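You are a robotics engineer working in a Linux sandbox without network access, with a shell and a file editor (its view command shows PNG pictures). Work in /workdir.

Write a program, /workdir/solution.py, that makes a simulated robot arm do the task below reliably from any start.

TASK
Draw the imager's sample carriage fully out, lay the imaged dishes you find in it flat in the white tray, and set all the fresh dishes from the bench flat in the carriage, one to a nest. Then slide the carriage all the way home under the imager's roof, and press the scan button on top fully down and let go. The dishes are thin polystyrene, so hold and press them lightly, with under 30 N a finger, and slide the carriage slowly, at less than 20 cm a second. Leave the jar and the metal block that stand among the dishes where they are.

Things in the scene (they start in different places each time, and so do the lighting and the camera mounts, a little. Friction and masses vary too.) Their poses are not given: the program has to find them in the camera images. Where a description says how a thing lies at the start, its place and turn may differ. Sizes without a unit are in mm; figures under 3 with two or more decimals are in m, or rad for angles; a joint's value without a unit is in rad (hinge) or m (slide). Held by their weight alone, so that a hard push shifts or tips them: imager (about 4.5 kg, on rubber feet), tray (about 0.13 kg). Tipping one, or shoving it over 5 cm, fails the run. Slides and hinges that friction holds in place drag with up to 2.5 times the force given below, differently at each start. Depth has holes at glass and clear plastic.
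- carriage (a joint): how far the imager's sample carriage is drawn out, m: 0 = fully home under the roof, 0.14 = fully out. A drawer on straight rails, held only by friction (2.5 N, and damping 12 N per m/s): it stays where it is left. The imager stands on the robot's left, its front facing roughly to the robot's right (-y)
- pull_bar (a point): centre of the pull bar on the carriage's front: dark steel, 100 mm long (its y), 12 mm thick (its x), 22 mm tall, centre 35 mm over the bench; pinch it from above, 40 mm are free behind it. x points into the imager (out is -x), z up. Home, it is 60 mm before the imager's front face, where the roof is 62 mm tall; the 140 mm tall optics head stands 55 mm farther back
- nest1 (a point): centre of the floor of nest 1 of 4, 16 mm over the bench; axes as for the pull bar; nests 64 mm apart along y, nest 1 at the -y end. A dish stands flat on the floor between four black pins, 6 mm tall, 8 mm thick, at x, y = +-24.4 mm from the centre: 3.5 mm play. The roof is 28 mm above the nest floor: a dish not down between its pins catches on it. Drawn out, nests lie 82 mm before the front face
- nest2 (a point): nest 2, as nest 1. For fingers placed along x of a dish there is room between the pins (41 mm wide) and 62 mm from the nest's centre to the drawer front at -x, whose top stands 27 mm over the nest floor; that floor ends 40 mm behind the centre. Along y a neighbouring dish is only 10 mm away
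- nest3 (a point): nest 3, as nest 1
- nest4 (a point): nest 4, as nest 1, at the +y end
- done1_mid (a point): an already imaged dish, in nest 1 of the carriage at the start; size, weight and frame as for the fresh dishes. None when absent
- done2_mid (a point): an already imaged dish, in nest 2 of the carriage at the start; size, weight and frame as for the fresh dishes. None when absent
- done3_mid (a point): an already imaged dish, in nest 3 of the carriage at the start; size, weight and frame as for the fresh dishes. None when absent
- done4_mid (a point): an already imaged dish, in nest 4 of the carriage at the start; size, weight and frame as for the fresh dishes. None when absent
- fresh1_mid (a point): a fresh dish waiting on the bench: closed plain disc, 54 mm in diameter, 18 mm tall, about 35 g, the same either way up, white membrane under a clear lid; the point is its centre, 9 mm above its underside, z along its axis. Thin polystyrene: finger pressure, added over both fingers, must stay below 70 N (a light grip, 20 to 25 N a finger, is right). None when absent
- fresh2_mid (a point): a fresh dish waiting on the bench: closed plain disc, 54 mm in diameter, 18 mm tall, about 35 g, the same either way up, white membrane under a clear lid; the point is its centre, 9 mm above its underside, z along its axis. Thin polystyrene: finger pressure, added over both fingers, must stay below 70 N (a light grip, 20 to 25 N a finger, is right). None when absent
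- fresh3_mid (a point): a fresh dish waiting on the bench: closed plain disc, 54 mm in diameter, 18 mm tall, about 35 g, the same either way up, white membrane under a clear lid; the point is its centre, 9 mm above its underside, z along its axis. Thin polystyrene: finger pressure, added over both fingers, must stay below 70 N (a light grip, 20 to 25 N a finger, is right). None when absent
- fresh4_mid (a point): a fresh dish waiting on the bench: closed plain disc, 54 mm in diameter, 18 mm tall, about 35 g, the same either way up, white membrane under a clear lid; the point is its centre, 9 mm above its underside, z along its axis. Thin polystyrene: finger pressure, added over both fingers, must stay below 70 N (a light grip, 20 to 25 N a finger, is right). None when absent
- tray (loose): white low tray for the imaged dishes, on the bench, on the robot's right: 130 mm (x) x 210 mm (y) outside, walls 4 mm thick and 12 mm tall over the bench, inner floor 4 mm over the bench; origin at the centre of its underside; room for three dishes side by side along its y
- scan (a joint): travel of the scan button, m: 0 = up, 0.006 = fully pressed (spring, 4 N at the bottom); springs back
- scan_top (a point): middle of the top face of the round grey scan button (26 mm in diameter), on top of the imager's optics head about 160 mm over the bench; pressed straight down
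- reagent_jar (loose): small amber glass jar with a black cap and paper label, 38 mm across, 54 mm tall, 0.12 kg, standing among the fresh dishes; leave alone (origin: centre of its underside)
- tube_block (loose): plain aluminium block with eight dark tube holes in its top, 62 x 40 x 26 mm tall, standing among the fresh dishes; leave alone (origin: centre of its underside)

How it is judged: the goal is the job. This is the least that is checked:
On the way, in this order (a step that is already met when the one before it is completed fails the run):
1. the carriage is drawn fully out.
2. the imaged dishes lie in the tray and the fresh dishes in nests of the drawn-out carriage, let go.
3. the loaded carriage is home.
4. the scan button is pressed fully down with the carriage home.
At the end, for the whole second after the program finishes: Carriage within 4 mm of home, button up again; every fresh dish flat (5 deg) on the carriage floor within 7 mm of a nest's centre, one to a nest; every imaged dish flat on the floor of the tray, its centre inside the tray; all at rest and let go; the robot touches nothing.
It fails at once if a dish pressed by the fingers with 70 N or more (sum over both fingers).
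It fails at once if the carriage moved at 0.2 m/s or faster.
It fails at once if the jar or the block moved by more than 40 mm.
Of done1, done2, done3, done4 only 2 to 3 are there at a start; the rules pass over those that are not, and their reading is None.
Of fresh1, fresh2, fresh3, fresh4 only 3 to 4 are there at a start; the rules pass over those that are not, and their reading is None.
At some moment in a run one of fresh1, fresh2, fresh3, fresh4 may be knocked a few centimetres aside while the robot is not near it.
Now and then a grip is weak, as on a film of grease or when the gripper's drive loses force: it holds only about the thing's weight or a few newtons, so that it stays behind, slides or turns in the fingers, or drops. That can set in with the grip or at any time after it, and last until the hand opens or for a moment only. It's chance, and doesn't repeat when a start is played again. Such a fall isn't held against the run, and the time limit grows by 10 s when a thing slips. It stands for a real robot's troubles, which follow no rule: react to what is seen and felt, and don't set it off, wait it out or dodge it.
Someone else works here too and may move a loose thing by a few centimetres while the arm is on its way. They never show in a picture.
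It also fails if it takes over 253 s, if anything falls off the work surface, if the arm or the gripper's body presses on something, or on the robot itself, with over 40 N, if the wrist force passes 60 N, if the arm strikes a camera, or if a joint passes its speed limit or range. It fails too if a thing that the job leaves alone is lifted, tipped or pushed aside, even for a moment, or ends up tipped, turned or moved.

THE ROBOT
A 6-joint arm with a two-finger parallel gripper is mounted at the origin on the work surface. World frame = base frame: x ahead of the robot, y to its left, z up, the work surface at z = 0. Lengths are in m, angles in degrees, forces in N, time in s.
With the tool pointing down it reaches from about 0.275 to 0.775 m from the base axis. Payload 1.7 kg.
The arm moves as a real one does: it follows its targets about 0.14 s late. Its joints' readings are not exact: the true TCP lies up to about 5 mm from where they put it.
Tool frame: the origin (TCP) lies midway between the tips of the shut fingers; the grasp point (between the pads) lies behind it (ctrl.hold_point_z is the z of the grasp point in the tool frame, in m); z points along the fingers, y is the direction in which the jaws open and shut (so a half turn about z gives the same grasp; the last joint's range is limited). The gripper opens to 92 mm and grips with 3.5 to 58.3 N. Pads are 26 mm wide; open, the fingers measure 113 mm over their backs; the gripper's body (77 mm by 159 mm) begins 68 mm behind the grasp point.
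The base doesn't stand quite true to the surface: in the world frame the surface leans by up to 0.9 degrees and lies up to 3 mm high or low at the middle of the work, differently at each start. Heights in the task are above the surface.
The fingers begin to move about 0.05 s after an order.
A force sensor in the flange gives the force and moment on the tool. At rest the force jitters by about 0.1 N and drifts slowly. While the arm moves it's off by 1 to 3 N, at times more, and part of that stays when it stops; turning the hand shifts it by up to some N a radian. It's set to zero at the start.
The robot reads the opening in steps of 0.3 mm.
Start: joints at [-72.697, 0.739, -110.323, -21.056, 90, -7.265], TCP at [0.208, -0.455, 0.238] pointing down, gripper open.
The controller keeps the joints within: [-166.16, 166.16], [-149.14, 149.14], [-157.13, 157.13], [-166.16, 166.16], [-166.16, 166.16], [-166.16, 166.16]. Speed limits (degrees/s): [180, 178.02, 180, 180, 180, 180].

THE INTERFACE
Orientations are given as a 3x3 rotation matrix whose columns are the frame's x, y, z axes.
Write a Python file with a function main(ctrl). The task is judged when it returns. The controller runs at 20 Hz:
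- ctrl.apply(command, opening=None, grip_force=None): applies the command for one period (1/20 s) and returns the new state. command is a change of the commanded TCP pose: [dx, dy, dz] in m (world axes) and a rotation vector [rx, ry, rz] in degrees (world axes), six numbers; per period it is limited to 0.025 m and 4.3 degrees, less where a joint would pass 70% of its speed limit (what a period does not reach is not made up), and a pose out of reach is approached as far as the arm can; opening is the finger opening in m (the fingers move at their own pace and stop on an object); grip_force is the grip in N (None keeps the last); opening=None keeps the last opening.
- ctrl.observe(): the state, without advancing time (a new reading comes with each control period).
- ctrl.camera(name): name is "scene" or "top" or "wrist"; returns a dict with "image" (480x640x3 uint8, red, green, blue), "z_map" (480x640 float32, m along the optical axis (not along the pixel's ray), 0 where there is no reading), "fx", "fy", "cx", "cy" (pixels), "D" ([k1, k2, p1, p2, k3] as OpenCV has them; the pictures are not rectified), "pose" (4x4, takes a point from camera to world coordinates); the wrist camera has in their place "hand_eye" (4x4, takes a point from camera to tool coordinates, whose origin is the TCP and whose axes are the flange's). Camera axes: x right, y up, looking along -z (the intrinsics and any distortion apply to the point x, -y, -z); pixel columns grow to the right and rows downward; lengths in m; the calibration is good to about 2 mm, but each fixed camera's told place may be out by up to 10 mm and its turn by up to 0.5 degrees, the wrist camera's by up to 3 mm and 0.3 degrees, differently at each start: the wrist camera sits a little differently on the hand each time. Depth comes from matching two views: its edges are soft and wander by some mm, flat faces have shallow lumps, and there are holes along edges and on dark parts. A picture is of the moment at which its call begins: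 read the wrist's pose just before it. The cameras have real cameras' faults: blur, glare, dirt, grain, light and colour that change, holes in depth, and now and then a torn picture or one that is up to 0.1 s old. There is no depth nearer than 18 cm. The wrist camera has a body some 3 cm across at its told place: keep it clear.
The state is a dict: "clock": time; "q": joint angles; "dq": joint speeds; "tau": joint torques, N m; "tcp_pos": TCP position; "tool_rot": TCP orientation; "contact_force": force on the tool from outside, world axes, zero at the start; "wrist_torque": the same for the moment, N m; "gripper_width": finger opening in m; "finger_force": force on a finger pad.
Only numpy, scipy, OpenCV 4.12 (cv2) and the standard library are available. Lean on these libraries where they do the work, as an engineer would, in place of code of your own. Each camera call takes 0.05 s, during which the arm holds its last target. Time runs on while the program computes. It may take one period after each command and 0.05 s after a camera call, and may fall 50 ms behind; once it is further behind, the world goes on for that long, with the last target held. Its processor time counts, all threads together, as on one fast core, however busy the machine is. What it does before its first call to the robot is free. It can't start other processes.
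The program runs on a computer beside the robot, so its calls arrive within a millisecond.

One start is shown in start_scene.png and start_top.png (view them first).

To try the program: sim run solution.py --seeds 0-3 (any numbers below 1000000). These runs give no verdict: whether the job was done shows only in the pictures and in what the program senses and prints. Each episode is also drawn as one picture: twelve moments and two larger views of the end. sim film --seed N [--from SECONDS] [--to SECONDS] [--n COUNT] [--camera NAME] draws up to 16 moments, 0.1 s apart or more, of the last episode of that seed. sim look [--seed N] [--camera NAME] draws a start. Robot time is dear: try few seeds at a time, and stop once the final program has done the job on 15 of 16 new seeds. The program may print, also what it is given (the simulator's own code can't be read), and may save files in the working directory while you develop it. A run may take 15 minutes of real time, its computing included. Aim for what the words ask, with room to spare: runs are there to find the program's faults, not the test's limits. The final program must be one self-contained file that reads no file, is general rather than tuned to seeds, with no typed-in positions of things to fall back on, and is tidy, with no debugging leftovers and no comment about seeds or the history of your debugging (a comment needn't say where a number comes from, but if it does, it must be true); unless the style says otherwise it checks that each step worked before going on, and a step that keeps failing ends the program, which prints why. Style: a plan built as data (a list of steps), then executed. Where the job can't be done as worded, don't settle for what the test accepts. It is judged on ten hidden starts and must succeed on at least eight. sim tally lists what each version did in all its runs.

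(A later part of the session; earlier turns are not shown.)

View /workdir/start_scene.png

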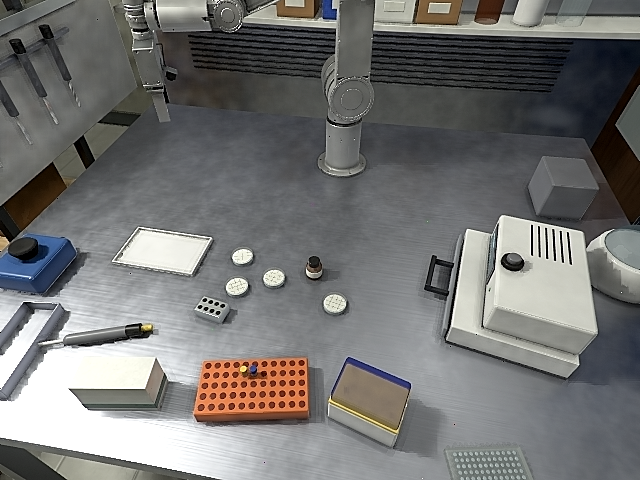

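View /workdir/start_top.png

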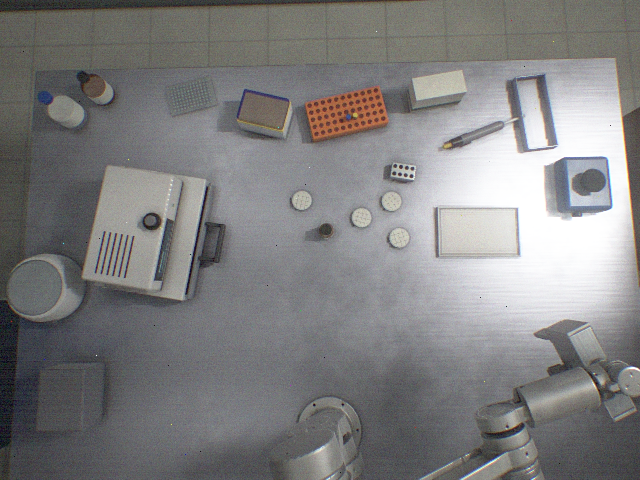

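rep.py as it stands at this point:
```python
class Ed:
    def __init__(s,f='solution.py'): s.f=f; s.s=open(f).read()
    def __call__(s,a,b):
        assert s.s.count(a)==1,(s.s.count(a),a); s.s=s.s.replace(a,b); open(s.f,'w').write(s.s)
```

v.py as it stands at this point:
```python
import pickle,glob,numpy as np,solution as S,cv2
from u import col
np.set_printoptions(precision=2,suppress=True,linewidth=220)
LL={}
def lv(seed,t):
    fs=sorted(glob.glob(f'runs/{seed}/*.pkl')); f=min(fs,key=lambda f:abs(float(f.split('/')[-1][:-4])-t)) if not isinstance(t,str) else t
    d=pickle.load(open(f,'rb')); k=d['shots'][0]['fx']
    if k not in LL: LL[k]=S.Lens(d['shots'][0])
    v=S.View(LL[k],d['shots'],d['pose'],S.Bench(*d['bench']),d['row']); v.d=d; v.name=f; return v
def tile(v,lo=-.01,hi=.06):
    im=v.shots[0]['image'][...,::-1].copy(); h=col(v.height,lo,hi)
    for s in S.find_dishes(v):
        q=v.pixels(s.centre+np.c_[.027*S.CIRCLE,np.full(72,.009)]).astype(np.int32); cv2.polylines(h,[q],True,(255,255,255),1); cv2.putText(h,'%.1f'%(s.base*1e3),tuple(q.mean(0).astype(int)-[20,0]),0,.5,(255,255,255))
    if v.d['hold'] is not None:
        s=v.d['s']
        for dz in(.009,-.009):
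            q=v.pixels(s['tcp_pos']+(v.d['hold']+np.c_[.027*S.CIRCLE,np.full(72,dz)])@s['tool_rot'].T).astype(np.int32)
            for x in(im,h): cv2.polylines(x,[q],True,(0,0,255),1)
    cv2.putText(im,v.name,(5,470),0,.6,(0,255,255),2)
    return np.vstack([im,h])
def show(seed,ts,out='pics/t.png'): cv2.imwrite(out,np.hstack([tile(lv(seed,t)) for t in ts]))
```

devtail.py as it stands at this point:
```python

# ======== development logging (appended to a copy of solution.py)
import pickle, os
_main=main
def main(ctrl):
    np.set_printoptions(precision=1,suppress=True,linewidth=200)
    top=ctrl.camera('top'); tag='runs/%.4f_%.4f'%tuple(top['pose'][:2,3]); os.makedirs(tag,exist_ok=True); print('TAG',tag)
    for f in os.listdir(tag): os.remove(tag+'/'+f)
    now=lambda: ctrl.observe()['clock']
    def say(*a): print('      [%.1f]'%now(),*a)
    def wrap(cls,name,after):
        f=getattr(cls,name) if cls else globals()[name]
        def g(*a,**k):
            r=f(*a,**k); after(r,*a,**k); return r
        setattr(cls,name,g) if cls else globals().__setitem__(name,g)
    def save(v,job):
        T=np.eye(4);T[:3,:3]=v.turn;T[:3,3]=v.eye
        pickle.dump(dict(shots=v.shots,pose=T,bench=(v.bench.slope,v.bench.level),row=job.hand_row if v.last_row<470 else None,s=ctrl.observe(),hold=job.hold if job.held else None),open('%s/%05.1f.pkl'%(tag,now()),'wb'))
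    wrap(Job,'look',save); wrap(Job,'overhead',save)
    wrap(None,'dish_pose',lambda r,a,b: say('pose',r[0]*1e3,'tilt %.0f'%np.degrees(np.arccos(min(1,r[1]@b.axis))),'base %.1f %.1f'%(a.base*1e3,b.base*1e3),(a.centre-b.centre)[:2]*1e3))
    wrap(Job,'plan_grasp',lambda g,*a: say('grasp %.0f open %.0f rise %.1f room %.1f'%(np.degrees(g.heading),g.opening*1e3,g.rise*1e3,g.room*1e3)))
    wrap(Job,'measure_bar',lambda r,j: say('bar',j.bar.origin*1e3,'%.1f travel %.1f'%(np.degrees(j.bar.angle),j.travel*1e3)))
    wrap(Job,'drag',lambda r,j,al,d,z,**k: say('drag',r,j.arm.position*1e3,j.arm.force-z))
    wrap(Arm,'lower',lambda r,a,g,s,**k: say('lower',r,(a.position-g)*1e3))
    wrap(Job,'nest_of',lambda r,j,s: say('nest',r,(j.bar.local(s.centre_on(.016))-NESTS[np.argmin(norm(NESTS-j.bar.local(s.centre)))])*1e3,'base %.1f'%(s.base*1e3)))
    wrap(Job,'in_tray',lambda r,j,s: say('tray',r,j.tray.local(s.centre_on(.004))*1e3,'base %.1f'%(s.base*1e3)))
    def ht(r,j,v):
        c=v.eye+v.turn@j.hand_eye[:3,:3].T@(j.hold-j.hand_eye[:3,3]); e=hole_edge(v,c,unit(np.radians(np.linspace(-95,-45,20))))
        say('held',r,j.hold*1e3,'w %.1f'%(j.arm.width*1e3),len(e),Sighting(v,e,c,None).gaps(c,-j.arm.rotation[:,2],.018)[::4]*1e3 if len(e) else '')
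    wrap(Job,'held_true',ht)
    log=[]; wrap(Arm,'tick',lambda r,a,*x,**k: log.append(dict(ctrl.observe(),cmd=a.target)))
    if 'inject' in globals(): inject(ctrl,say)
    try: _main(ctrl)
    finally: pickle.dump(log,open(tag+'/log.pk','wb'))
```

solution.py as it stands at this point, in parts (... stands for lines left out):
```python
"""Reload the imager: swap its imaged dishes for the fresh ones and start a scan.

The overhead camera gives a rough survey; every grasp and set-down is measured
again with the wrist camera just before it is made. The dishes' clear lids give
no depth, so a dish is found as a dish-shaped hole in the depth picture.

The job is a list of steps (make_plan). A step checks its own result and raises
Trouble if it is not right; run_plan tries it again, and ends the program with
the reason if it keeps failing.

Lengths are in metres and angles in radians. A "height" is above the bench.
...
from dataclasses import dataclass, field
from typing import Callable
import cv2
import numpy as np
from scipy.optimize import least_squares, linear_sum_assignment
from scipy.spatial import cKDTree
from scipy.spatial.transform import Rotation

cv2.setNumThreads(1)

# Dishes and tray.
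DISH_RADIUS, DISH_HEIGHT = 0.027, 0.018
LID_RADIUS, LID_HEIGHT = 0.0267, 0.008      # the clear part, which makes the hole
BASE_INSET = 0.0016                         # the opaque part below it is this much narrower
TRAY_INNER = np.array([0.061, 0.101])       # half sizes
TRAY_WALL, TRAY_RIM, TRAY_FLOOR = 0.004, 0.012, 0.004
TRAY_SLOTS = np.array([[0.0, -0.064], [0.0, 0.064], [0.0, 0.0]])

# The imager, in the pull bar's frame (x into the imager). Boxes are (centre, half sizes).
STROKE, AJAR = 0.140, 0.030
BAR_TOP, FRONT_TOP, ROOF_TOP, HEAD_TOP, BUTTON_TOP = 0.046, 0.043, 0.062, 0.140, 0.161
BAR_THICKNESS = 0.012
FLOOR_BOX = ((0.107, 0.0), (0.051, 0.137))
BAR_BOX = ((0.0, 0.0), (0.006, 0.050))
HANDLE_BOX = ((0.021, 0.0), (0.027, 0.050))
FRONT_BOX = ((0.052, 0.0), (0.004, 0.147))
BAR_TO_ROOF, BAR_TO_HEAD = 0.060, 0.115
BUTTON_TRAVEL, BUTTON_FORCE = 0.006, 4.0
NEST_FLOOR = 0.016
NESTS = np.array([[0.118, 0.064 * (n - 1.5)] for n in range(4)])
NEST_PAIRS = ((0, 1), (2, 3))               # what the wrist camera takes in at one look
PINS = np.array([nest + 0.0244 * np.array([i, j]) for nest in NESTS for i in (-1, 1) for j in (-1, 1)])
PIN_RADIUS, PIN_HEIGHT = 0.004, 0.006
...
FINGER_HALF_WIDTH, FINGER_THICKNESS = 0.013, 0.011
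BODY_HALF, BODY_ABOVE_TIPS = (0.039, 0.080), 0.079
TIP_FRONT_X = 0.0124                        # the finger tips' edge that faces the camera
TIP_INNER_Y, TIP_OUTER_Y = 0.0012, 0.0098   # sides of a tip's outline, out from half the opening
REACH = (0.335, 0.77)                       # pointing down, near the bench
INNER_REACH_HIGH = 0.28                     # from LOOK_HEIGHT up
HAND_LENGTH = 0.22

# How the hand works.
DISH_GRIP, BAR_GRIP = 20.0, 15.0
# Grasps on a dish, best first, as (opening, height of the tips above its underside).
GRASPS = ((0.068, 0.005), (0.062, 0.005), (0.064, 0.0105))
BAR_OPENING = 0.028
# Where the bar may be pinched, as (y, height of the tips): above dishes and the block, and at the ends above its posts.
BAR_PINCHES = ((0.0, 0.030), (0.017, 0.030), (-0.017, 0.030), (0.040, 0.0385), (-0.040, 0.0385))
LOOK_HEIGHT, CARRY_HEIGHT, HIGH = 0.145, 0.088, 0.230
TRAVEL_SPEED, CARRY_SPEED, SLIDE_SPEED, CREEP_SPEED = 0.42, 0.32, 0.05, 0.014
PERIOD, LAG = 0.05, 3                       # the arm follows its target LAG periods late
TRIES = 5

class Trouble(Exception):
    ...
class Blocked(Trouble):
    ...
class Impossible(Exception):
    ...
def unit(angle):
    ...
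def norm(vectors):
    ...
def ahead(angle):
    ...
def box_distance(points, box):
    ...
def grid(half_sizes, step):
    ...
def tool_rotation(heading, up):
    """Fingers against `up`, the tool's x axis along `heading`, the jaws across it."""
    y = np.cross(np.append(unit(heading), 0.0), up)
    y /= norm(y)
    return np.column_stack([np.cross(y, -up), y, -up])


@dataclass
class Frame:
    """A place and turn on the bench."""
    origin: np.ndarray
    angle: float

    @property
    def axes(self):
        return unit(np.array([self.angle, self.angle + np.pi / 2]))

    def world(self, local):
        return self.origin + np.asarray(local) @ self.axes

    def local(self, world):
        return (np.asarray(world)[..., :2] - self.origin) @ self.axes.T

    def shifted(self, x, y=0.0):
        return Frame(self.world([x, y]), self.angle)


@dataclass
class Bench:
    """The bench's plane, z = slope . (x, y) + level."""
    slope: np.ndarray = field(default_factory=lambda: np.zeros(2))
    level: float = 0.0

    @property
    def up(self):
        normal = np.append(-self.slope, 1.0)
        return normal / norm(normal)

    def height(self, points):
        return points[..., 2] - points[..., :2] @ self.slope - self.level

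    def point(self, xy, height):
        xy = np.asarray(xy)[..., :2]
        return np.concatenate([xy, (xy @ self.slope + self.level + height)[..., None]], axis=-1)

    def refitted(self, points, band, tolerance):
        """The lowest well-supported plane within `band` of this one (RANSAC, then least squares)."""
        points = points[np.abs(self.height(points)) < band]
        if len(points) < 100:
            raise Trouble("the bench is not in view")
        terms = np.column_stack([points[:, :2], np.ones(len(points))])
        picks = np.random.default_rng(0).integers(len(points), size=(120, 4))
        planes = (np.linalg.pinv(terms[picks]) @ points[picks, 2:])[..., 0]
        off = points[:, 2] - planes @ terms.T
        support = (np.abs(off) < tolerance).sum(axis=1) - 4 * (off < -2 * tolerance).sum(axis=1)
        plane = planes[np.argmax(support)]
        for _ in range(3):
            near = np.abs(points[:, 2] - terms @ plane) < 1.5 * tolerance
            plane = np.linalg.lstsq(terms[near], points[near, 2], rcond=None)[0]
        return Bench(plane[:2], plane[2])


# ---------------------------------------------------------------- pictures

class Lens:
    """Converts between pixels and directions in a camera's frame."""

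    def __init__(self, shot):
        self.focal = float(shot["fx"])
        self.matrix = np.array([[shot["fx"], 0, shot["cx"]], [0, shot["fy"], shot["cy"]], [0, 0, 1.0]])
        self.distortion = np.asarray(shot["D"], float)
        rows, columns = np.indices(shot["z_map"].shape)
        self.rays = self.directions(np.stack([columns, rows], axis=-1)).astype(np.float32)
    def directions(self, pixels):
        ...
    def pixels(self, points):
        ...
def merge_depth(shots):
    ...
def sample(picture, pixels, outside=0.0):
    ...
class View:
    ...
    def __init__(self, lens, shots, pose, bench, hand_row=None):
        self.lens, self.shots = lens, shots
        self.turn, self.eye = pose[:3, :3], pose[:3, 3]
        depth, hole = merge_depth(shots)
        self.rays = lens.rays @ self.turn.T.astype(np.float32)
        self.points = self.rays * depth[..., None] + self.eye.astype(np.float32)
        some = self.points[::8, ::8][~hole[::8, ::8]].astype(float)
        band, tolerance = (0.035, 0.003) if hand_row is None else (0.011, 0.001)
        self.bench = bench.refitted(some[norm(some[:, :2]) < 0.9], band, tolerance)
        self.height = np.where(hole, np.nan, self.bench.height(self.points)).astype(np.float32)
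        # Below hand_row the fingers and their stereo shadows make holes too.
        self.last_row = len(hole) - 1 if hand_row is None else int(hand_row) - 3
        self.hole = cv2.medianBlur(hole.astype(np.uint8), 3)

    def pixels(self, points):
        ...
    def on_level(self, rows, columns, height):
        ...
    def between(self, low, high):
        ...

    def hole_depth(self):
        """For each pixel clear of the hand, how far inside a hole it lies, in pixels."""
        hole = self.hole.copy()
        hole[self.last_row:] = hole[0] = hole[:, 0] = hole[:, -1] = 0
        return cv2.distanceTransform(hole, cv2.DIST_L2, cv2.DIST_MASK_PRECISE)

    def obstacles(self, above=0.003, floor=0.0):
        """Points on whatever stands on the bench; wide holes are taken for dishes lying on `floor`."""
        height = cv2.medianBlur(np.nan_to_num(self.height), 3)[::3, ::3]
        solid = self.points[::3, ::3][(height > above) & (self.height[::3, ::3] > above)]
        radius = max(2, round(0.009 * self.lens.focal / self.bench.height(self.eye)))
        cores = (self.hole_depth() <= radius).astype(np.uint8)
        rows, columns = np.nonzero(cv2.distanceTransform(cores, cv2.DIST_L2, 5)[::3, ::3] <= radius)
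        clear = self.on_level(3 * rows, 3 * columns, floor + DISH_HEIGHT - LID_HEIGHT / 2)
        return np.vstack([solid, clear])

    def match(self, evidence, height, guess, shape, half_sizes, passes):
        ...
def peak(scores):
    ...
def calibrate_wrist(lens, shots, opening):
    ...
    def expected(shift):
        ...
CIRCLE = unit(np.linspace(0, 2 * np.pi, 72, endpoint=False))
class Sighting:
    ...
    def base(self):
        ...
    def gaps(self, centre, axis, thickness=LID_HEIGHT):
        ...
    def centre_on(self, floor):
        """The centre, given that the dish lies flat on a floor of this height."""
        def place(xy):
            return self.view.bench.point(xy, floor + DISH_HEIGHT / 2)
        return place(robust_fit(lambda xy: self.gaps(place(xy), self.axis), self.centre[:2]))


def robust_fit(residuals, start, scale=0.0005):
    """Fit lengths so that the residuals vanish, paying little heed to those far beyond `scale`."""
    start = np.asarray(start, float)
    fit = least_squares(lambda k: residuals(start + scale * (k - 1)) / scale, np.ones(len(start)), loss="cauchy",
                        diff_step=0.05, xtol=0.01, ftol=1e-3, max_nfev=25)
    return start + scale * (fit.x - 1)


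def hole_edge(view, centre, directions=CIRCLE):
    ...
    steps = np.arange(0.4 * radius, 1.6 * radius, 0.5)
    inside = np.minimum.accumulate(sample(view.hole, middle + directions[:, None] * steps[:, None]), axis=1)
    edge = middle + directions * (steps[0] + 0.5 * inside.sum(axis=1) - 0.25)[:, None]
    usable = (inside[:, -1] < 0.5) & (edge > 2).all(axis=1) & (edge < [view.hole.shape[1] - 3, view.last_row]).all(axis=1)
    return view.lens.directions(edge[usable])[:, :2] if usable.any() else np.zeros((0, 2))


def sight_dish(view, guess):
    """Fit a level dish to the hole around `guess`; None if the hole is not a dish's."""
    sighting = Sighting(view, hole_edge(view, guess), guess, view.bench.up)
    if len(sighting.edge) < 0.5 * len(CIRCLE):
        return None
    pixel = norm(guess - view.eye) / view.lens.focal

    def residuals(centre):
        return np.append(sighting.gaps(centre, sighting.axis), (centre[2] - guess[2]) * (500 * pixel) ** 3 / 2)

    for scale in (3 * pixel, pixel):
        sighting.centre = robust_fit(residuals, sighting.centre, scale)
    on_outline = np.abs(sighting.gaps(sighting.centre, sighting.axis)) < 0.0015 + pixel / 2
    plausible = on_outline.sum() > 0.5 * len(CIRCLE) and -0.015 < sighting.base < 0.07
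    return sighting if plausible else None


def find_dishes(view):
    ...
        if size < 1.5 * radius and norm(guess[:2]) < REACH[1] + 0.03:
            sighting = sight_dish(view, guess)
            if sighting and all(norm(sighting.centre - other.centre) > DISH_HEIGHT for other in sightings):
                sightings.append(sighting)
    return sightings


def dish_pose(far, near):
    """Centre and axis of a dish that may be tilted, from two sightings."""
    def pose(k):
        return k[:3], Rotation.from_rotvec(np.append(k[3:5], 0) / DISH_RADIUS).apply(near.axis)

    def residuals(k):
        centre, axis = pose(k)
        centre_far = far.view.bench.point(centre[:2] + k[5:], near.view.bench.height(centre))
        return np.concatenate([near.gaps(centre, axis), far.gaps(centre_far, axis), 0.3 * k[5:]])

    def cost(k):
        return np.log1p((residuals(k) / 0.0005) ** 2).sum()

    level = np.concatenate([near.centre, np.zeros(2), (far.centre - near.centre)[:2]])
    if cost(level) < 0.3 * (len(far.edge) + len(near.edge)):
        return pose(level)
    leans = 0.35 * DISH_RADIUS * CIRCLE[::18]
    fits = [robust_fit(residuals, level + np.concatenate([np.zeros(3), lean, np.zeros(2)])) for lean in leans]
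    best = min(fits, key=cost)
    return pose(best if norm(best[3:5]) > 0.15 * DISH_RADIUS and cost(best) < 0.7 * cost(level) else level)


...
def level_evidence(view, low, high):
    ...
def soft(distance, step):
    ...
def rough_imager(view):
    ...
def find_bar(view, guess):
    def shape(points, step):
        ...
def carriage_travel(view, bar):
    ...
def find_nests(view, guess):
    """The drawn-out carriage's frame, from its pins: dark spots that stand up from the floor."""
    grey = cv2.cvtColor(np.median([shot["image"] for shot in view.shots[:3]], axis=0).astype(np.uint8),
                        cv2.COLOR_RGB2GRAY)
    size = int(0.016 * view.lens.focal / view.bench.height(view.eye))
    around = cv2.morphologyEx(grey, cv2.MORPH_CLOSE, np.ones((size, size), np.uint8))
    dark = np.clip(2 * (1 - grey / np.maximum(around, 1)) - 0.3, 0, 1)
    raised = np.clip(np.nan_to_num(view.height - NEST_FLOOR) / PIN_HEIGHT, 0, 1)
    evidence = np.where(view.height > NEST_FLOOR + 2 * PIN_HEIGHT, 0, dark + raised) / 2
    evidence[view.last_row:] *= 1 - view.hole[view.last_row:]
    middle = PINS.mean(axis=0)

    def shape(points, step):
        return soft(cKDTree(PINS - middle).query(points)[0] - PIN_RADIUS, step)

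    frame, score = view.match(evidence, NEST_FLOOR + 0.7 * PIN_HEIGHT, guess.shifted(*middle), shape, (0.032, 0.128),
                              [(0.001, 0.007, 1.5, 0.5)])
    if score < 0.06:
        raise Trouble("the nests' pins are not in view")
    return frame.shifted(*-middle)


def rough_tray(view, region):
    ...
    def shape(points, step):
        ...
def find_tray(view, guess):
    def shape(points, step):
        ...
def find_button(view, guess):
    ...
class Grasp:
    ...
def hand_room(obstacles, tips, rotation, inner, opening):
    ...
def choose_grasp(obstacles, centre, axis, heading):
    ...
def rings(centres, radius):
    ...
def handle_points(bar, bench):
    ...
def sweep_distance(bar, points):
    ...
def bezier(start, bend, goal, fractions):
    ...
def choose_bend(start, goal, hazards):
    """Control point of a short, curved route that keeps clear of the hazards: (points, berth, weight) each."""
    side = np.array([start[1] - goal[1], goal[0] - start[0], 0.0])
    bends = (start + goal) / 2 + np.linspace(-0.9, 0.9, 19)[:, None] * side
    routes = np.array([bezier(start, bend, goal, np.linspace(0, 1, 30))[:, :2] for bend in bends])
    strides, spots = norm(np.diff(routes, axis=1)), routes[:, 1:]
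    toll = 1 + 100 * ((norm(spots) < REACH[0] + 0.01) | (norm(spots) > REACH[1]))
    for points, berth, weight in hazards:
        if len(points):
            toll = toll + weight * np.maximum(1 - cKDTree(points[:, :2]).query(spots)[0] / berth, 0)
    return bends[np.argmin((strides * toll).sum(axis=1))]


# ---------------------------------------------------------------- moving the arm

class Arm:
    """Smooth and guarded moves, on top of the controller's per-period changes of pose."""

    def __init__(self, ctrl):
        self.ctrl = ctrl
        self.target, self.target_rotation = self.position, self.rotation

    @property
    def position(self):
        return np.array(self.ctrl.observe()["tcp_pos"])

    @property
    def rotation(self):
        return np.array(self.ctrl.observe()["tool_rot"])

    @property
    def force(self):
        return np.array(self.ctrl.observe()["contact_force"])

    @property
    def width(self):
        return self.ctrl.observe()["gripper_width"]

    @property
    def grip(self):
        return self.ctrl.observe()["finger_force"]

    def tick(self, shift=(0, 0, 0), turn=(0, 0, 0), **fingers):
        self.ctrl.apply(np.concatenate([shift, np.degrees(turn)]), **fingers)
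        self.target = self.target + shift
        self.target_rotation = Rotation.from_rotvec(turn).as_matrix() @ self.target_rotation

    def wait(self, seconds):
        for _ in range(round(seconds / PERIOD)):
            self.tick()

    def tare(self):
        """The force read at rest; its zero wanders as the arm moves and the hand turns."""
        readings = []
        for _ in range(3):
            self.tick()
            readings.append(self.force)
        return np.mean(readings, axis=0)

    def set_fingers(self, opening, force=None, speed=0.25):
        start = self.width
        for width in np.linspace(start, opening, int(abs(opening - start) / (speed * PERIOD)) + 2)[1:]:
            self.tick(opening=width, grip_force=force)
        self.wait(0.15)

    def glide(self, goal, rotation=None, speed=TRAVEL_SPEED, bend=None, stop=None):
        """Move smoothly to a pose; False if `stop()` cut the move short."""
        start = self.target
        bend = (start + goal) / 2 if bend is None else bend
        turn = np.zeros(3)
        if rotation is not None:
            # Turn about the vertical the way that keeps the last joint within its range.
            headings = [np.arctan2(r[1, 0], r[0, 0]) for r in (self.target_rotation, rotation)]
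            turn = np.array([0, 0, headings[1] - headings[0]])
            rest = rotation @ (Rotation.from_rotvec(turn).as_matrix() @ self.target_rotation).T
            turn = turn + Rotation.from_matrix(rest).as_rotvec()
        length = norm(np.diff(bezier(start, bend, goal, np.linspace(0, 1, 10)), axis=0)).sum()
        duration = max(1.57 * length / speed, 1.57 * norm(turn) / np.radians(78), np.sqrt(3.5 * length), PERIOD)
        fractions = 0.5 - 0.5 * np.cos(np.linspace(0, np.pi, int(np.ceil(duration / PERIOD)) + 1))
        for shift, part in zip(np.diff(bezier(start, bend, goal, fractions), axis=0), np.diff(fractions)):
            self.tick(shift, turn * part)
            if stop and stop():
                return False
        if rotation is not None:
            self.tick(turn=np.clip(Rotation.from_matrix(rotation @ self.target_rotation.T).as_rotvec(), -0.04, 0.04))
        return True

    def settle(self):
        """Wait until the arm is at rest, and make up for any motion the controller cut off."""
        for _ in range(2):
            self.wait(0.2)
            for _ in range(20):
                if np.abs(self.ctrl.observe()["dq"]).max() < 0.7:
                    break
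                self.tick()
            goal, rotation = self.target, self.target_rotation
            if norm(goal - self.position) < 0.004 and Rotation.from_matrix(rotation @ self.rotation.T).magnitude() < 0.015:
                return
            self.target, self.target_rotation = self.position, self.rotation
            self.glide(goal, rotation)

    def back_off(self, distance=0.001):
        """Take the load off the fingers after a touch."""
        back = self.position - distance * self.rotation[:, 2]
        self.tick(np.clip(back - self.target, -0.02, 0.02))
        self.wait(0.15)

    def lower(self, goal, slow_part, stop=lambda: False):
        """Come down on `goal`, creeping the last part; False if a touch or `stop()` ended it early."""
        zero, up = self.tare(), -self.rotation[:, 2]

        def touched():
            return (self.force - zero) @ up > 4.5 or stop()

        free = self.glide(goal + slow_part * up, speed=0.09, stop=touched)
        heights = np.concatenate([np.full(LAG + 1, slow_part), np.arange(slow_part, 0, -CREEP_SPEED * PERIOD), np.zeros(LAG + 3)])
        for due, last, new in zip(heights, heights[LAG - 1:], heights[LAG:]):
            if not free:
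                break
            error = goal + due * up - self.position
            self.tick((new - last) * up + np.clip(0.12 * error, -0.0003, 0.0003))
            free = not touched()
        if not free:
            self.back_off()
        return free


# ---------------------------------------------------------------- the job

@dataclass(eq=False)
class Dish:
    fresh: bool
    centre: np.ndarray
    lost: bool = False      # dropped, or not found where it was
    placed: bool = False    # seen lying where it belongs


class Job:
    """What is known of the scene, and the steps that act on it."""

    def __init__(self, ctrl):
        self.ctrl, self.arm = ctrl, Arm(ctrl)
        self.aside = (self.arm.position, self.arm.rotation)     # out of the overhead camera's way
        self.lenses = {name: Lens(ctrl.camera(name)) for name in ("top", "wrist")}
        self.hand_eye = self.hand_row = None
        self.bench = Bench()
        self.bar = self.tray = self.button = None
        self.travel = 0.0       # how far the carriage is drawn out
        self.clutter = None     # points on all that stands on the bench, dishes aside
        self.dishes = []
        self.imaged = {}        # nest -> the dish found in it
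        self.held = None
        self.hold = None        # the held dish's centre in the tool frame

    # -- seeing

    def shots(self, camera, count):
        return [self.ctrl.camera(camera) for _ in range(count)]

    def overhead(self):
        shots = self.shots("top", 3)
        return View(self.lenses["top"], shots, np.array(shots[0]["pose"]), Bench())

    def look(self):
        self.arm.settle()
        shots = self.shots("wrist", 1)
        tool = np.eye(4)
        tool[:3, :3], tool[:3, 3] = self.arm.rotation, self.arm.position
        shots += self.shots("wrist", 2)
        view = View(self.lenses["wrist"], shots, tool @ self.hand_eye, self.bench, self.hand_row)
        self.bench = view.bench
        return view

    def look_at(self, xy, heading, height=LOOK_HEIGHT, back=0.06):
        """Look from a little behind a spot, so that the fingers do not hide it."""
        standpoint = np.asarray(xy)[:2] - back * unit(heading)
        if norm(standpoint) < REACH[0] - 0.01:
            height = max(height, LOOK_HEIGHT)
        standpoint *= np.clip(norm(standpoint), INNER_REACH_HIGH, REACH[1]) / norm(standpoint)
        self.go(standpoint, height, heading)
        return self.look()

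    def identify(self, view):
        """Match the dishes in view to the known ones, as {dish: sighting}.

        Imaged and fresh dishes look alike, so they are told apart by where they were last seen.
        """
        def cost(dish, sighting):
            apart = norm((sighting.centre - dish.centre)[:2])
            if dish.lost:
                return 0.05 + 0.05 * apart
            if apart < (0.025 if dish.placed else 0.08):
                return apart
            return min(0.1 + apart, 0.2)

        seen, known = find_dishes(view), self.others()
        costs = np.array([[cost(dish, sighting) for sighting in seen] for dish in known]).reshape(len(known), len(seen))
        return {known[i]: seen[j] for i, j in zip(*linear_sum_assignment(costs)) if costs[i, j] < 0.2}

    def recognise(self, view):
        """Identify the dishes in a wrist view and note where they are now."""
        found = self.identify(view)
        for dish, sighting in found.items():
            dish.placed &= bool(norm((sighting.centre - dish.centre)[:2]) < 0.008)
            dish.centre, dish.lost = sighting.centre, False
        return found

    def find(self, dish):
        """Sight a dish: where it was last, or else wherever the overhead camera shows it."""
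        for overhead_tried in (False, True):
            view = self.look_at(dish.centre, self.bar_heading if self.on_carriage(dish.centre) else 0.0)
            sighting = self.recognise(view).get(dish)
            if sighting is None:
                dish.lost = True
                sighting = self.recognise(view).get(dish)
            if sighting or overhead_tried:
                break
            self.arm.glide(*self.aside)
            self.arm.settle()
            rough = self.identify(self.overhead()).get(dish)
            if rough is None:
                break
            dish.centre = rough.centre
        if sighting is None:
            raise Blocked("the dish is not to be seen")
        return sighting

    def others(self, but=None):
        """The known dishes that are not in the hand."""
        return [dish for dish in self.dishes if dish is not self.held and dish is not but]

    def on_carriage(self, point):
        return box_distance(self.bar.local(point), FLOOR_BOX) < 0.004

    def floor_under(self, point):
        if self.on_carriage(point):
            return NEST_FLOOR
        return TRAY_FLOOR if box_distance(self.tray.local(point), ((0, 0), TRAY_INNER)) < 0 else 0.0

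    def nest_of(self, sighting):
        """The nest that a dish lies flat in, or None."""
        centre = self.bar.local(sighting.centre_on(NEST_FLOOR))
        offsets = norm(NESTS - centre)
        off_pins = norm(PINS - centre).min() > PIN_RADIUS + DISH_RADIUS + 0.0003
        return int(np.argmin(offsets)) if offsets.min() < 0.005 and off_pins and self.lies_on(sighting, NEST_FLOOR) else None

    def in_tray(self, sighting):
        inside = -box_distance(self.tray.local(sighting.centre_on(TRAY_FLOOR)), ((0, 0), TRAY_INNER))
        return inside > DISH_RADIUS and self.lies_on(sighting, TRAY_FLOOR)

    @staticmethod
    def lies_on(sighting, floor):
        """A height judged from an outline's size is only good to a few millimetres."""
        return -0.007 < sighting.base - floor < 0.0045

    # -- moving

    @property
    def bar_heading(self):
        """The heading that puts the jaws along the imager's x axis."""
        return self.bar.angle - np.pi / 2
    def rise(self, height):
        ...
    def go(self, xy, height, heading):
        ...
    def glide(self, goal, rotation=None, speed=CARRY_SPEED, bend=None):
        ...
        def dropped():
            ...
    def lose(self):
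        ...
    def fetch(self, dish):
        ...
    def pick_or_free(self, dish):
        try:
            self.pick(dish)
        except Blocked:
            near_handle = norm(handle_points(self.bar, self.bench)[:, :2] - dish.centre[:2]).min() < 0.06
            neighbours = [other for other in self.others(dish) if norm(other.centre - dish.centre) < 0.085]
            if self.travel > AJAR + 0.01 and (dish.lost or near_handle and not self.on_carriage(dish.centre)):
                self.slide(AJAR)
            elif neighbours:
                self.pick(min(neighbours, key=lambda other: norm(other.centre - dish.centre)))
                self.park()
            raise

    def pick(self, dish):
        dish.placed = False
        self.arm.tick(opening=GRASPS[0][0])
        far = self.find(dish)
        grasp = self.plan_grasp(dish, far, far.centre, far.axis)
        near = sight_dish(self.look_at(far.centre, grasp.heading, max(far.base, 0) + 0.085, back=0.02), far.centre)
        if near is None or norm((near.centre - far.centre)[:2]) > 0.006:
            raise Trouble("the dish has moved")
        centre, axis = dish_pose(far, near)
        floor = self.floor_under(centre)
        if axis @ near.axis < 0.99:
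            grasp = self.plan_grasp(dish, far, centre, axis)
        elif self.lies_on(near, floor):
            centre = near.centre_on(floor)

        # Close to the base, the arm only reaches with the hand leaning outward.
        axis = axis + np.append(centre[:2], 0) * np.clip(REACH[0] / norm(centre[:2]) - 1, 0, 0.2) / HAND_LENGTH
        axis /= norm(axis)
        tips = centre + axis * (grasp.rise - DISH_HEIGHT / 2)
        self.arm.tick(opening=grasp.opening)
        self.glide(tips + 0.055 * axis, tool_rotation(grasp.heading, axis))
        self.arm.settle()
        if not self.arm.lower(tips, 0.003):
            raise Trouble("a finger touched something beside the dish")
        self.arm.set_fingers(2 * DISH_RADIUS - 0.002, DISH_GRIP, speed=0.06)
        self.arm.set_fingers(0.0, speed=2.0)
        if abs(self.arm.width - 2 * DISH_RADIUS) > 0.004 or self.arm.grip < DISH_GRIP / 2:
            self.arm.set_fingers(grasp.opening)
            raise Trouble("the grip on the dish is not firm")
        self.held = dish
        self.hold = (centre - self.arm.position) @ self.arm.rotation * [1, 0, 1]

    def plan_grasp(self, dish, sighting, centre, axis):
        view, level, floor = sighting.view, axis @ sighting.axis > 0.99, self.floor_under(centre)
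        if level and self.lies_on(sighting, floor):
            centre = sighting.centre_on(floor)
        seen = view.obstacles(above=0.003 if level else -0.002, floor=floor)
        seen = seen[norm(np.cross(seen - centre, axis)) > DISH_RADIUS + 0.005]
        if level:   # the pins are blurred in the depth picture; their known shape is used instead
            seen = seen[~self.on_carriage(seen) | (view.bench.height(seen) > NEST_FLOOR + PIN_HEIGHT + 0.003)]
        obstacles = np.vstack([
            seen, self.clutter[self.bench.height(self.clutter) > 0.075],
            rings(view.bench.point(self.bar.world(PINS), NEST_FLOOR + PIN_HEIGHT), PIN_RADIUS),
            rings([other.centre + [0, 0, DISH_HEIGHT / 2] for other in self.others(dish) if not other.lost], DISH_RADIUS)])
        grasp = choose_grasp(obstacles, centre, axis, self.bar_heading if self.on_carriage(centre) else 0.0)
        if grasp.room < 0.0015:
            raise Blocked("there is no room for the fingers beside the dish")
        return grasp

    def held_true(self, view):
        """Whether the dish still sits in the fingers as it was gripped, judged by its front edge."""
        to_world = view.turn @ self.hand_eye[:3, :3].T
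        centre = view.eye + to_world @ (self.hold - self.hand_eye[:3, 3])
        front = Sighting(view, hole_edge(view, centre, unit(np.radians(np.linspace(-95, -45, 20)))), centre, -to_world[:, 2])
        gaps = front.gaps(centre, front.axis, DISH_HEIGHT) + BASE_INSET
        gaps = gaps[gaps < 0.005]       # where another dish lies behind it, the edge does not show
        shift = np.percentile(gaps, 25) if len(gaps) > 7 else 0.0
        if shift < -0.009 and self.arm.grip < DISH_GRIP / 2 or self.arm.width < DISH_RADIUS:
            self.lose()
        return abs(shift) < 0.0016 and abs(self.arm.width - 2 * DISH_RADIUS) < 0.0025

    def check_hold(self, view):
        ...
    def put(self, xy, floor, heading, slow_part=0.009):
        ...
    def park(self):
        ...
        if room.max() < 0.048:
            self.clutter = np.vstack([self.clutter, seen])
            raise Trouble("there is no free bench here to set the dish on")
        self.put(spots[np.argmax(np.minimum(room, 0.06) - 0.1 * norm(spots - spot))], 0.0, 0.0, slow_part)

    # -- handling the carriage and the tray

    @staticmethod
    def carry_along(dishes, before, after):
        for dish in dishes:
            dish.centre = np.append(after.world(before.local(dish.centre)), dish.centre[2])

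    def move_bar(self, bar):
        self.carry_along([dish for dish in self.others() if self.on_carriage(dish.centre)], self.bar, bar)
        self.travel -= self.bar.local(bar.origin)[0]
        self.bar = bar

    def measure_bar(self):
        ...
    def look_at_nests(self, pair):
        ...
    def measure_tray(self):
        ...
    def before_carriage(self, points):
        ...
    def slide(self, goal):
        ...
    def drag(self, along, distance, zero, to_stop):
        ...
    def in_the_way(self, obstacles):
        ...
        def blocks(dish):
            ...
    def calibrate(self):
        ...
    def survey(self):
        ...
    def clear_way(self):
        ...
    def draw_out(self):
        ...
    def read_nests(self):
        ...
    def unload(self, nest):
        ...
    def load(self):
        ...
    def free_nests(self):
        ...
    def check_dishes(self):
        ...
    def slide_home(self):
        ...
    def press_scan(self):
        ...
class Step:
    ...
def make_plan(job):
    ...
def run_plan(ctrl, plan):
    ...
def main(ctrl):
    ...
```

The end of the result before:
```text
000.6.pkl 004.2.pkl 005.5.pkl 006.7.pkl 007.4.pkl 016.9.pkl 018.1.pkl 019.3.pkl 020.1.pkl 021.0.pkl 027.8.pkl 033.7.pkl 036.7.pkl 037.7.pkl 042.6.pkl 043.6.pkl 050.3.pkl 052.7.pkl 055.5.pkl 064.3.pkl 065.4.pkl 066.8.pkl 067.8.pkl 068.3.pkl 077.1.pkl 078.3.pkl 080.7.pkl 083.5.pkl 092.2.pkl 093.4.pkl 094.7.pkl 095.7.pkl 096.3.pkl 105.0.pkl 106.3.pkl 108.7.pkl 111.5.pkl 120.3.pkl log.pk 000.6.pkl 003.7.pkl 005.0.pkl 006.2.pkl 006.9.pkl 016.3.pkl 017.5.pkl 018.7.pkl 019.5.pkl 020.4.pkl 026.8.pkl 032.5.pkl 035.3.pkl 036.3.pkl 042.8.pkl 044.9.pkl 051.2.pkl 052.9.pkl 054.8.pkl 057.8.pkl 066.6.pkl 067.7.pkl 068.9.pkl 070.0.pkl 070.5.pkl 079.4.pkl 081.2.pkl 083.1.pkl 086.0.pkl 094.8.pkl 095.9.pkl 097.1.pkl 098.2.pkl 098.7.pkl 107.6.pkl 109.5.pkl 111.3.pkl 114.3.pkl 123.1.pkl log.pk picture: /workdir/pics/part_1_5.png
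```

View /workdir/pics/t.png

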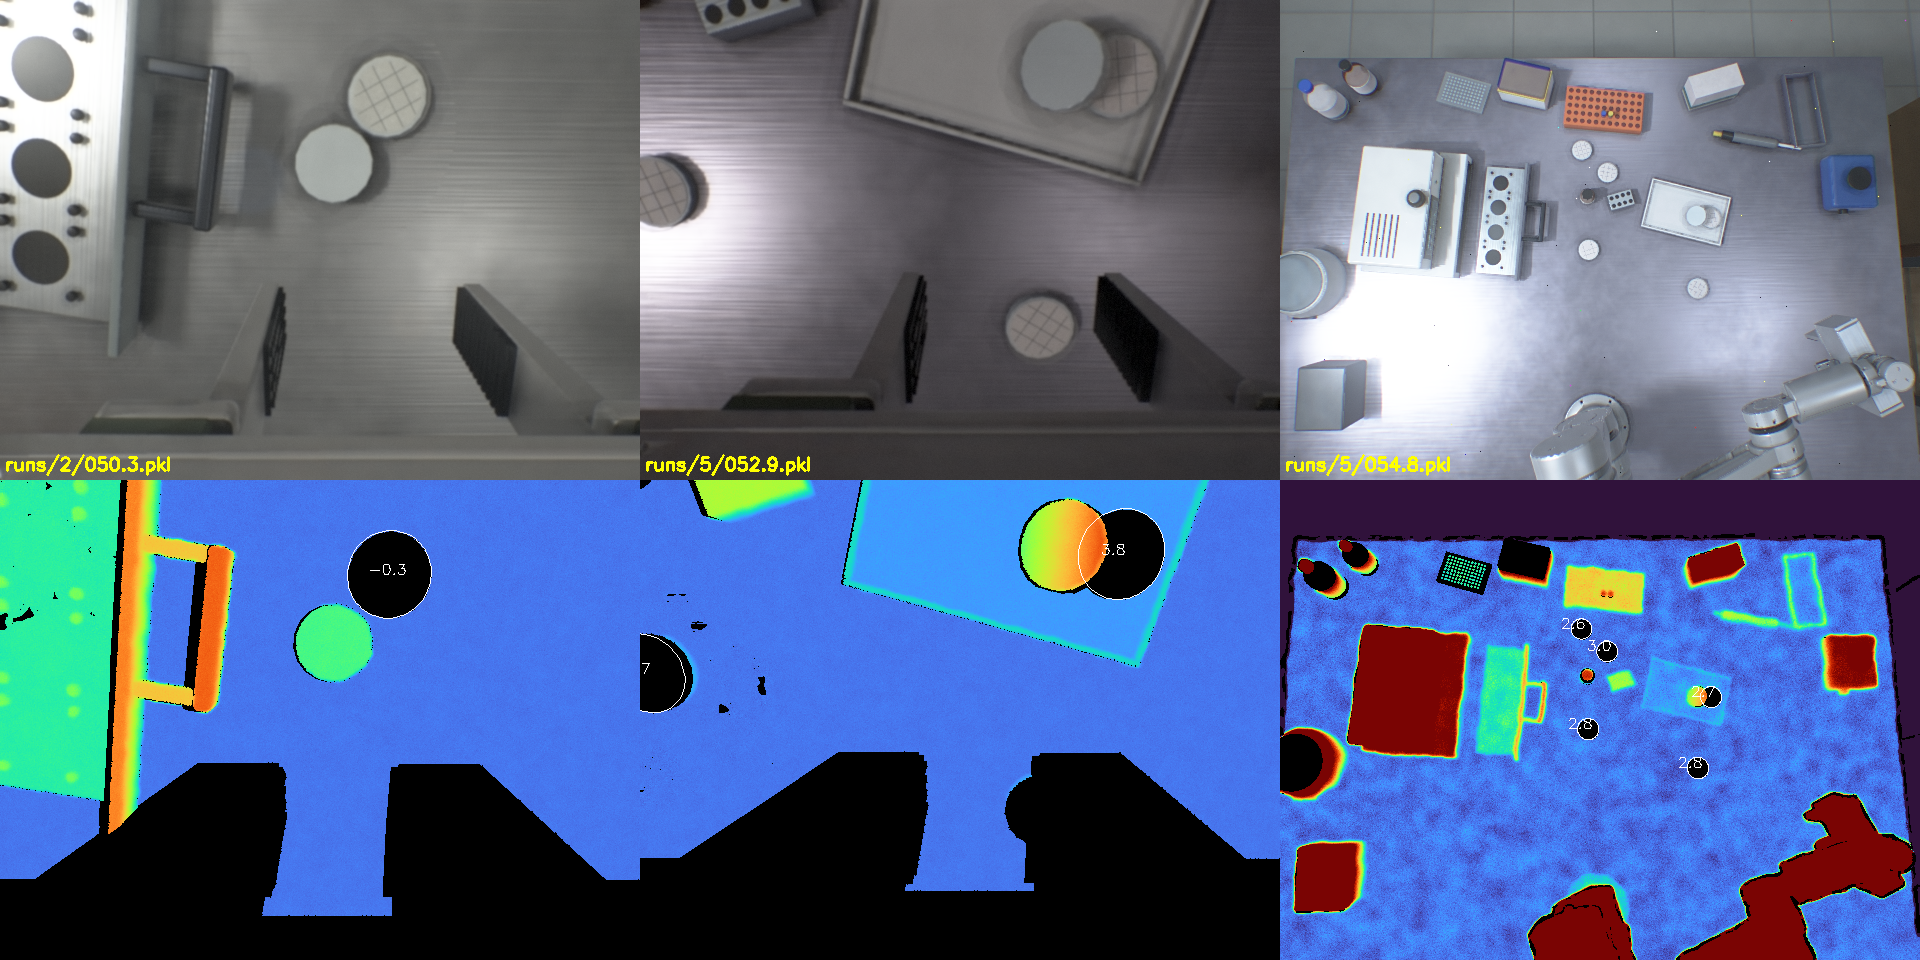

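```bash
cd /workdir; python3 - <<'E'
from rep import Ed
rep=Ed()
s=rep.s
a=s.index("@dataclass\nclass Sighting"); b=s.index("def robust_fit(")
rep(s[a:b],'''@dataclass
class Sighting:
    """A dish's pose as seen in one view; one with its lid up also has the edge of its hole."""
    view: View
    centre: np.ndarray
    axis: np.ndarray
    edge: np.ndarray = None

    @property
    def upturned(self):
        return self.edge is None

    @property
    def base(self):
        """Height of the middle of the underside."""
        return self.view.bench.height(self.centre) - DISH_HEIGHT / 2

    def lies_on(self, floor):
        """A height judged from the size of a hole is only good to a few millimetres."""
        low, high = (-0.002, 0.0015) if self.upturned else (-0.007, 0.0045)
        return low < self.base - floor < high

    def gaps(self, centre, axis, thickness=LID_HEIGHT):
        """How far each edge point lies outside the outline of the top `thickness` of a dish with this pose."""
        top = LID_RADIUS * CIRCLE @ tool_rotation(0.0, axis)[:, :2].T + axis * DISH_HEIGHT / 2
        rims = np.vstack([top, top - axis * thickness])
        seen = (centre + rims - self.view.eye) @ self.view.turn
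        support = (seen[:, :2] / -seen[:, 2:] @ CIRCLE.T).max(axis=0)
        return (self.edge @ CIRCLE.T - support).max(axis=1) * -seen[:, 2].mean()

    def centre_on(self, floor):
        """The centre, given that the dish lies flat on a floor of this height."""
        def place(xy):
            return self.view.bench.point(xy, floor + DISH_HEIGHT / 2)

        if self.upturned:
            return place(self.centre)
        return place(robust_fit(lambda xy: self.gaps(place(xy), self.axis), self.centre[:2]))


''')
s=rep.s
a=s.index("def sight_dish("); b=s.index("def dish_pose(")
rep(s[a:b],'''def sight_lid(view, row, column):
    """Fit a level dish to the hole around a pixel; None if the hole is not a dish's."""
    guess = view.on_level(row, column, DISH_HEIGHT) - [0, 0, DISH_HEIGHT / 3]
    sighting = Sighting(view, guess, view.bench.up, hole_edge(view, guess))
    if len(sighting.edge) < 0.5 * len(CIRCLE):
        return None
    pixel = norm(guess - view.eye) / view.lens.focal

    def residuals(centre):
        """From afar a hole's size says little about its height, so the guess then counts for more."""
        return np.append(sighting.gaps(centre, sighting.axis), (centre[2] - guess[2]) * (500 * pixel) ** 3 / 2)

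    for scale in (3 * pixel, pixel):
        sighting.centre = robust_fit(residuals, sighting.centre, scale)
    on_outline = np.abs(sighting.gaps(sighting.centre, sighting.axis)) < 0.0015 + pixel / 2
    return sighting if on_outline.sum() > 0.5 * len(CIRCLE) else None


def sight_upturned(view, row, column):
    """Fit a dish lying lid down to the flat face around a pixel; None if the face is not a dish's."""
    reach = int(0.5 * DISH_RADIUS / view.pixel)
    window = np.s_[max(row - reach, 0):row + reach + 1, max(column - reach, 0):column + reach + 1]
    core = view.points[window][np.isfinite(view.height[window])].astype(float)
    if len(core) < reach ** 2:
        return None
    middle = core.mean(axis=0)
    axis = np.linalg.eigh(np.cov(core.T))[1][:, 0]
    axis *= np.sign(axis[2])
    in_face = tool_rotation(0.0, axis)[:, :2].T
    steps = np.arange(0.3, 1.5, 0.015) * DISH_RADIUS
    pixels = view.pixels(middle + (CIRCLE @ in_face)[:, None] * steps[:, None]).astype(np.float32)
    points = cv2.remap(view.points, pixels, None, cv2.INTER_NEAREST)
    seen = np.isfinite(cv2.remap(view.height, pixels, None, cv2.INTER_NEAREST, borderValue=np.nan))
    on_face = np.abs((points - middle) @ axis) < 0.002 + view.pixel
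    on_face &= seen & np.logical_and.accumulate(on_face | ~seen, axis=1)
    rim = CIRCLE * (on_face * steps).max(axis=1, keepdims=True)
    fit = robust_fit(lambda k: norm(rim - k[:2]) - k[2], [0, 0, DISH_RADIUS], 0.0005 + view.pixel / 2)
    is_round = np.mean(np.abs(norm(rim - fit[:2]) - fit[2]) < 0.0012 + view.pixel / 2) > 0.75
    if not is_round or not 0.8 * DISH_RADIUS < fit[2] < 1.02 * DISH_RADIUS:
        return None
    return Sighting(view, middle + fit[:2] @ in_face - axis * DISH_HEIGHT / 2, axis)


def find_dishes(view):
    """Dishes with their lids up show as round holes, upturned ones as round flat faces."""
    radius = DISH_RADIUS / view.pixel
    sightings = []
    for depth, sight in ((view.hole_depth(), sight_lid), (view.face_depth(), sight_upturned)):
        while depth.max() > 0.65 * radius:
            row, column = np.unravel_index(np.argmax(depth), depth.shape)
            size = depth[row, column]
            cv2.circle(depth, (int(column), int(row)), int(max(size, 1.2 * radius)), 0, -1)
            if size < 1.5 * radius and norm(view.on_level(row, column, DISH_HEIGHT)[:2]) < REACH[1] + 0.03:
                sighting = sight(view, row, column)
                if (sighting and -0.015 < sighting.base < 0.07
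                        and all(norm(sighting.centre - other.centre) > LID_HEIGHT for other in sightings)):
                    sightings.append(sighting)
    return sightings


''')
rep('''    def pose(k):
        return k[:3]''','''    if near.upturned or far.upturned:
        return near.centre, near.axis

    def pose(k):
        return k[:3]''')
rep('''        # Below hand_row''','''        self.pixel = self.bench.height(self.eye) / lens.focal      # a pixel's size on the bench
        # Below hand_row''')
rep('''    def obstacles(self, above''','''    def face_depth(self):
        """For each pixel, how far inside a smooth face at about a dish's height it lies, in pixels."""
        seen = np.isfinite(self.height).astype(np.float32)
        size = (2 * round(0.002 / self.pixel) + 1,) * 2
        weight = cv2.blur(seen, size)
        height = cv2.blur(np.nan_to_num(self.height), size) / np.maximum(weight, 1e-3)
        judged = cv2.erode(weight, np.ones((3, 3), np.uint8)) > 0.01
        broken = judged & ((np.hypot(*np.gradient(height)) > 0.9 * self.pixel) | (height < 0.012) | (height > 0.1))
        return cv2.distanceTransform((~broken).astype(np.uint8), cv2.DIST_L2, 5) * seen

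    def obstacles(self, above''')
rep("round(0.009 * self.lens.focal / self.bench.height(self.eye))","round(0.009 / self.pixel)")
rep("int(0.016 * view.lens.focal / view.bench.height(view.eye))","int(0.016 / view.pixel)")
rep('''    @staticmethod
    def lies_on(sighting, floor):
        """A height judged from an outline's size is only good to a few millimetres."""
        return -0.007 < sighting.base - floor < 0.0045

''','')
rep('''        off_pins = norm(PINS - centre).min() > PIN_RADIUS + DISH_RADIUS + 0.0003
        return int(np.argmin(offsets)) if offsets.min() < 0.005 and off_pins and self.lies_on(sighting, NEST_FLOOR) else None
''','''        off_pins = sighting.upturned or norm(PINS - centre).min() > PIN_RADIUS + DISH_RADIUS + 0.0003
        seated = offsets.min() < 0.005 and off_pins and sighting.lies_on(NEST_FLOOR)
        return int(np.argmin(offsets)) if seated else None
''')
rep("self.lies_on(sighting, TRAY_FLOOR)","sighting.lies_on(TRAY_FLOOR)")
rep("self.lies_on(near, floor)","near.lies_on(floor)")
rep("self.lies_on(sighting, floor)","sighting.lies_on(floor)")
rep('''        near = sight_dish(self.look_at(far.centre, grasp.heading, max(far.base, 0) + 0.085, back=0.02), far.centre)
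''','''        view = self.look_at(far.centre, grasp.heading, max(far.base, 0) + 0.085, back=0.025)
        near = self.recognise(view).get(dish)
''')
rep("if axis @ near.axis < 0.99:","if axis @ self.bench.up < LEVEL:")
rep("axis @ sighting.axis > 0.99","axis @ self.bench.up > LEVEL")
rep("            centre = near.centre_on(floor)\n","            centre, axis = near.centre_on(floor), self.bench.up\n")
rep("BAR_OPENING = 0.028\n","LEVEL = np.cos(np.radians(8))               # a dish that leans less is gripped as if it lay flat\nBAR_OPENING = 0.028\n")
rep("BASE_INSET = 0.0016","BASE_INSET = 0.0013")
rep('''        front = Sighting(view, hole_edge(view, centre, unit(np.radians(np.linspace(-95, -45, 20)))), centre, -to_world[:, 2])
        gaps = front.gaps(centre, front.axis, DISH_HEIGHT) + BASE_INSET
''','''        directions = unit(np.radians(np.linspace(-95, -45, 20)))
        front = Sighting(view, centre, -to_world[:, 2], hole_edge(view, centre, directions))
        gaps = front.gaps(centre, front.axis, DISH_HEIGHT) + (0 if self.held.upturned else BASE_INSET)
''')
rep("return abs(shift) < 0.0016 and","return abs(shift) < (0.0024 if self.held.upturned else 0.0016) and")
rep("    placed: bool = False    #","    upturned: bool = False\n    placed: bool = False    #")
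rep("dish.centre, dish.lost = sighting.centre, False","dish.centre, dish.upturned, dish.lost = sighting.centre, sighting.upturned, False")
rep('''            near_handle = norm(handle_points(self.bar, self.bench)[:, :2] - dish.centre[:2]).min() < 0.06
''','''            to_handle = norm(handle_points(self.bar, self.bench)[:, :2] - dish.centre[:2]).min()
            under_handle = to_handle < 0.15 if dish.lost else to_handle < 0.06 and not self.on_carriage(dish.centre)
''')
rep("if self.travel > AJAR + 0.01 and (dish.lost or near_handle and not self.on_carriage(dish.centre)):","if under_handle and self.travel > AJAR + 0.01:")
rep("            elif neighbours:","            elif neighbours and not dish.lost:")
rep('''no depth, so a dish is found as a dish-shaped hole in the depth picture.''','''no depth, so a dish is found as a dish-shaped hole in the depth picture (or as a
round flat face, if a fall has turned it over).''')
rep=Ed('devtail.py')
rep("Sighting(v,e,c,None)","Sighting(v,c,None,e)")
rep("r[1]@b.axis","r[1]@b.view.bench.up")
rep("'base %.1f %.1f'%(a.base*1e3,b.base*1e3)","'base %.1f %.1f'%(a.base*1e3,b.base*1e3),'UP'*b.upturned")
E
cat > t5.py <<'E'
from v import *
import time,sys
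from multiprocessing import Pool
cv2.setNumThreads(1)
def f(n):
    if n.startswith('snaps'):
        d=pickle.load(open(n,'rb')); v=S.View(S.Lens(d['top'][0]),d['top'],d['top'][0]['pose'],S.Bench())
    else: v=lv(0,n)
    t=time.process_time(); D=S.find_dishes(v); t=time.process_time()-t
    return n,t,[(s.upturned,s.centre*1e3,round(s.base*1e3,1),round(np.degrees(np.arccos(min(1,s.axis@v.bench.up))))) for s in D if s.upturned or not(-.008<s.base<.021)]
with Pool(4) as p: R=p.map(f,sorted(glob.glob('snaps/*.pkl')+glob.glob('runs/*/*.pkl')))
print(len(R),np.percentile([r[1] for r in R],[50,90,100]))
for r in R:
    if r[2]: print(r[0],r[2])
E
OPENBLAS_NUM_THREADS=1 python3 t5.py
```

```text
581 [0.07 0.12 0.16]
runs/2/050.3.pkl [(True, array([384.64,  28.63,   4.95]), np.float64(0.1), 0)]
runs/2/052.7.pkl [(True, array([395.42,  26.28,  11.58]), np.float64(-0.1), 8)]
runs/2/055.5.pkl [(True, array([383.36,  27.82,   5.09]), np.float64(0.2), 0)]
runs/2/066.8.pkl [(True, array([382.9 ,  28.63,   5.43]), np.float64(0.2), 0)]
runs/2/077.1.pkl [(True, array([383.07,  27.89,   5.04]), np.float64(0.2), 0)]
runs/2/078.3.pkl [(True, array([384.56,  28.62,   4.98]), np.float64(0.1), 0)]
runs/2/080.7.pkl [(True, array([395.9 ,  27.42,  11.48]), np.float64(-0.2), 4)]
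runs/2/083.5.pkl [(True, array([383.27,  27.8 ,   5.05]), np.float64(0.2), 0)]
runs/2/094.7.pkl [(True, array([383.06,  28.9 ,   5.36]), np.float64(0.1), 0)]
runs/2/105.0.pkl [(True, array([383.25,  28.01,   5.07]), np.float64(0.2), 0)]
runs/2/106.3.pkl [(True, array([384.56,  28.61,   4.97]), np.float64(0.1), 0)]
runs/2/108.7.pkl [(True, array([396.63,  25.39,  12.45]), np.float64(0.9), 6)]
runs/2/111.5.pkl [(True, array([383.23,  28.  ,   5.07]), np.float64(0.2), 0)]
runs/22/155.1.pkl [(False, array([496.11, 188.67,  25.96]), np.float64(21.1), 0)]
runs/4/119.9.pkl [(False, array([424.62, 147.37,  35.84]), np.float64(24.8), 0)]
runs/4/135.9.pkl [(False, array([424.37, 147.23,  34.63]), np.float64(23.6), 0)]
runs/5/052.9.pkl [(True, array([ 514.16, -262.56,   18.77]), np.float64(17.0), 32)]
runs/5/054.8.pkl [(True, array([ 510.8 , -264.1 ,   18.88]), np.float64(15.8), 31)]
runs/5/081.2.pkl [(True, array([ 514.09, -262.52,   18.77]), np.float64(17.1), 32)]
runs/5/083.1.pkl [(True, array([ 512.46, -264.54,   18.5 ]), np.float64(15.5), 32)]
runs/5/109.5.pkl [(True, array([ 514.22, -262.48,   18.74]), np.float64(17.0), 32)]
```

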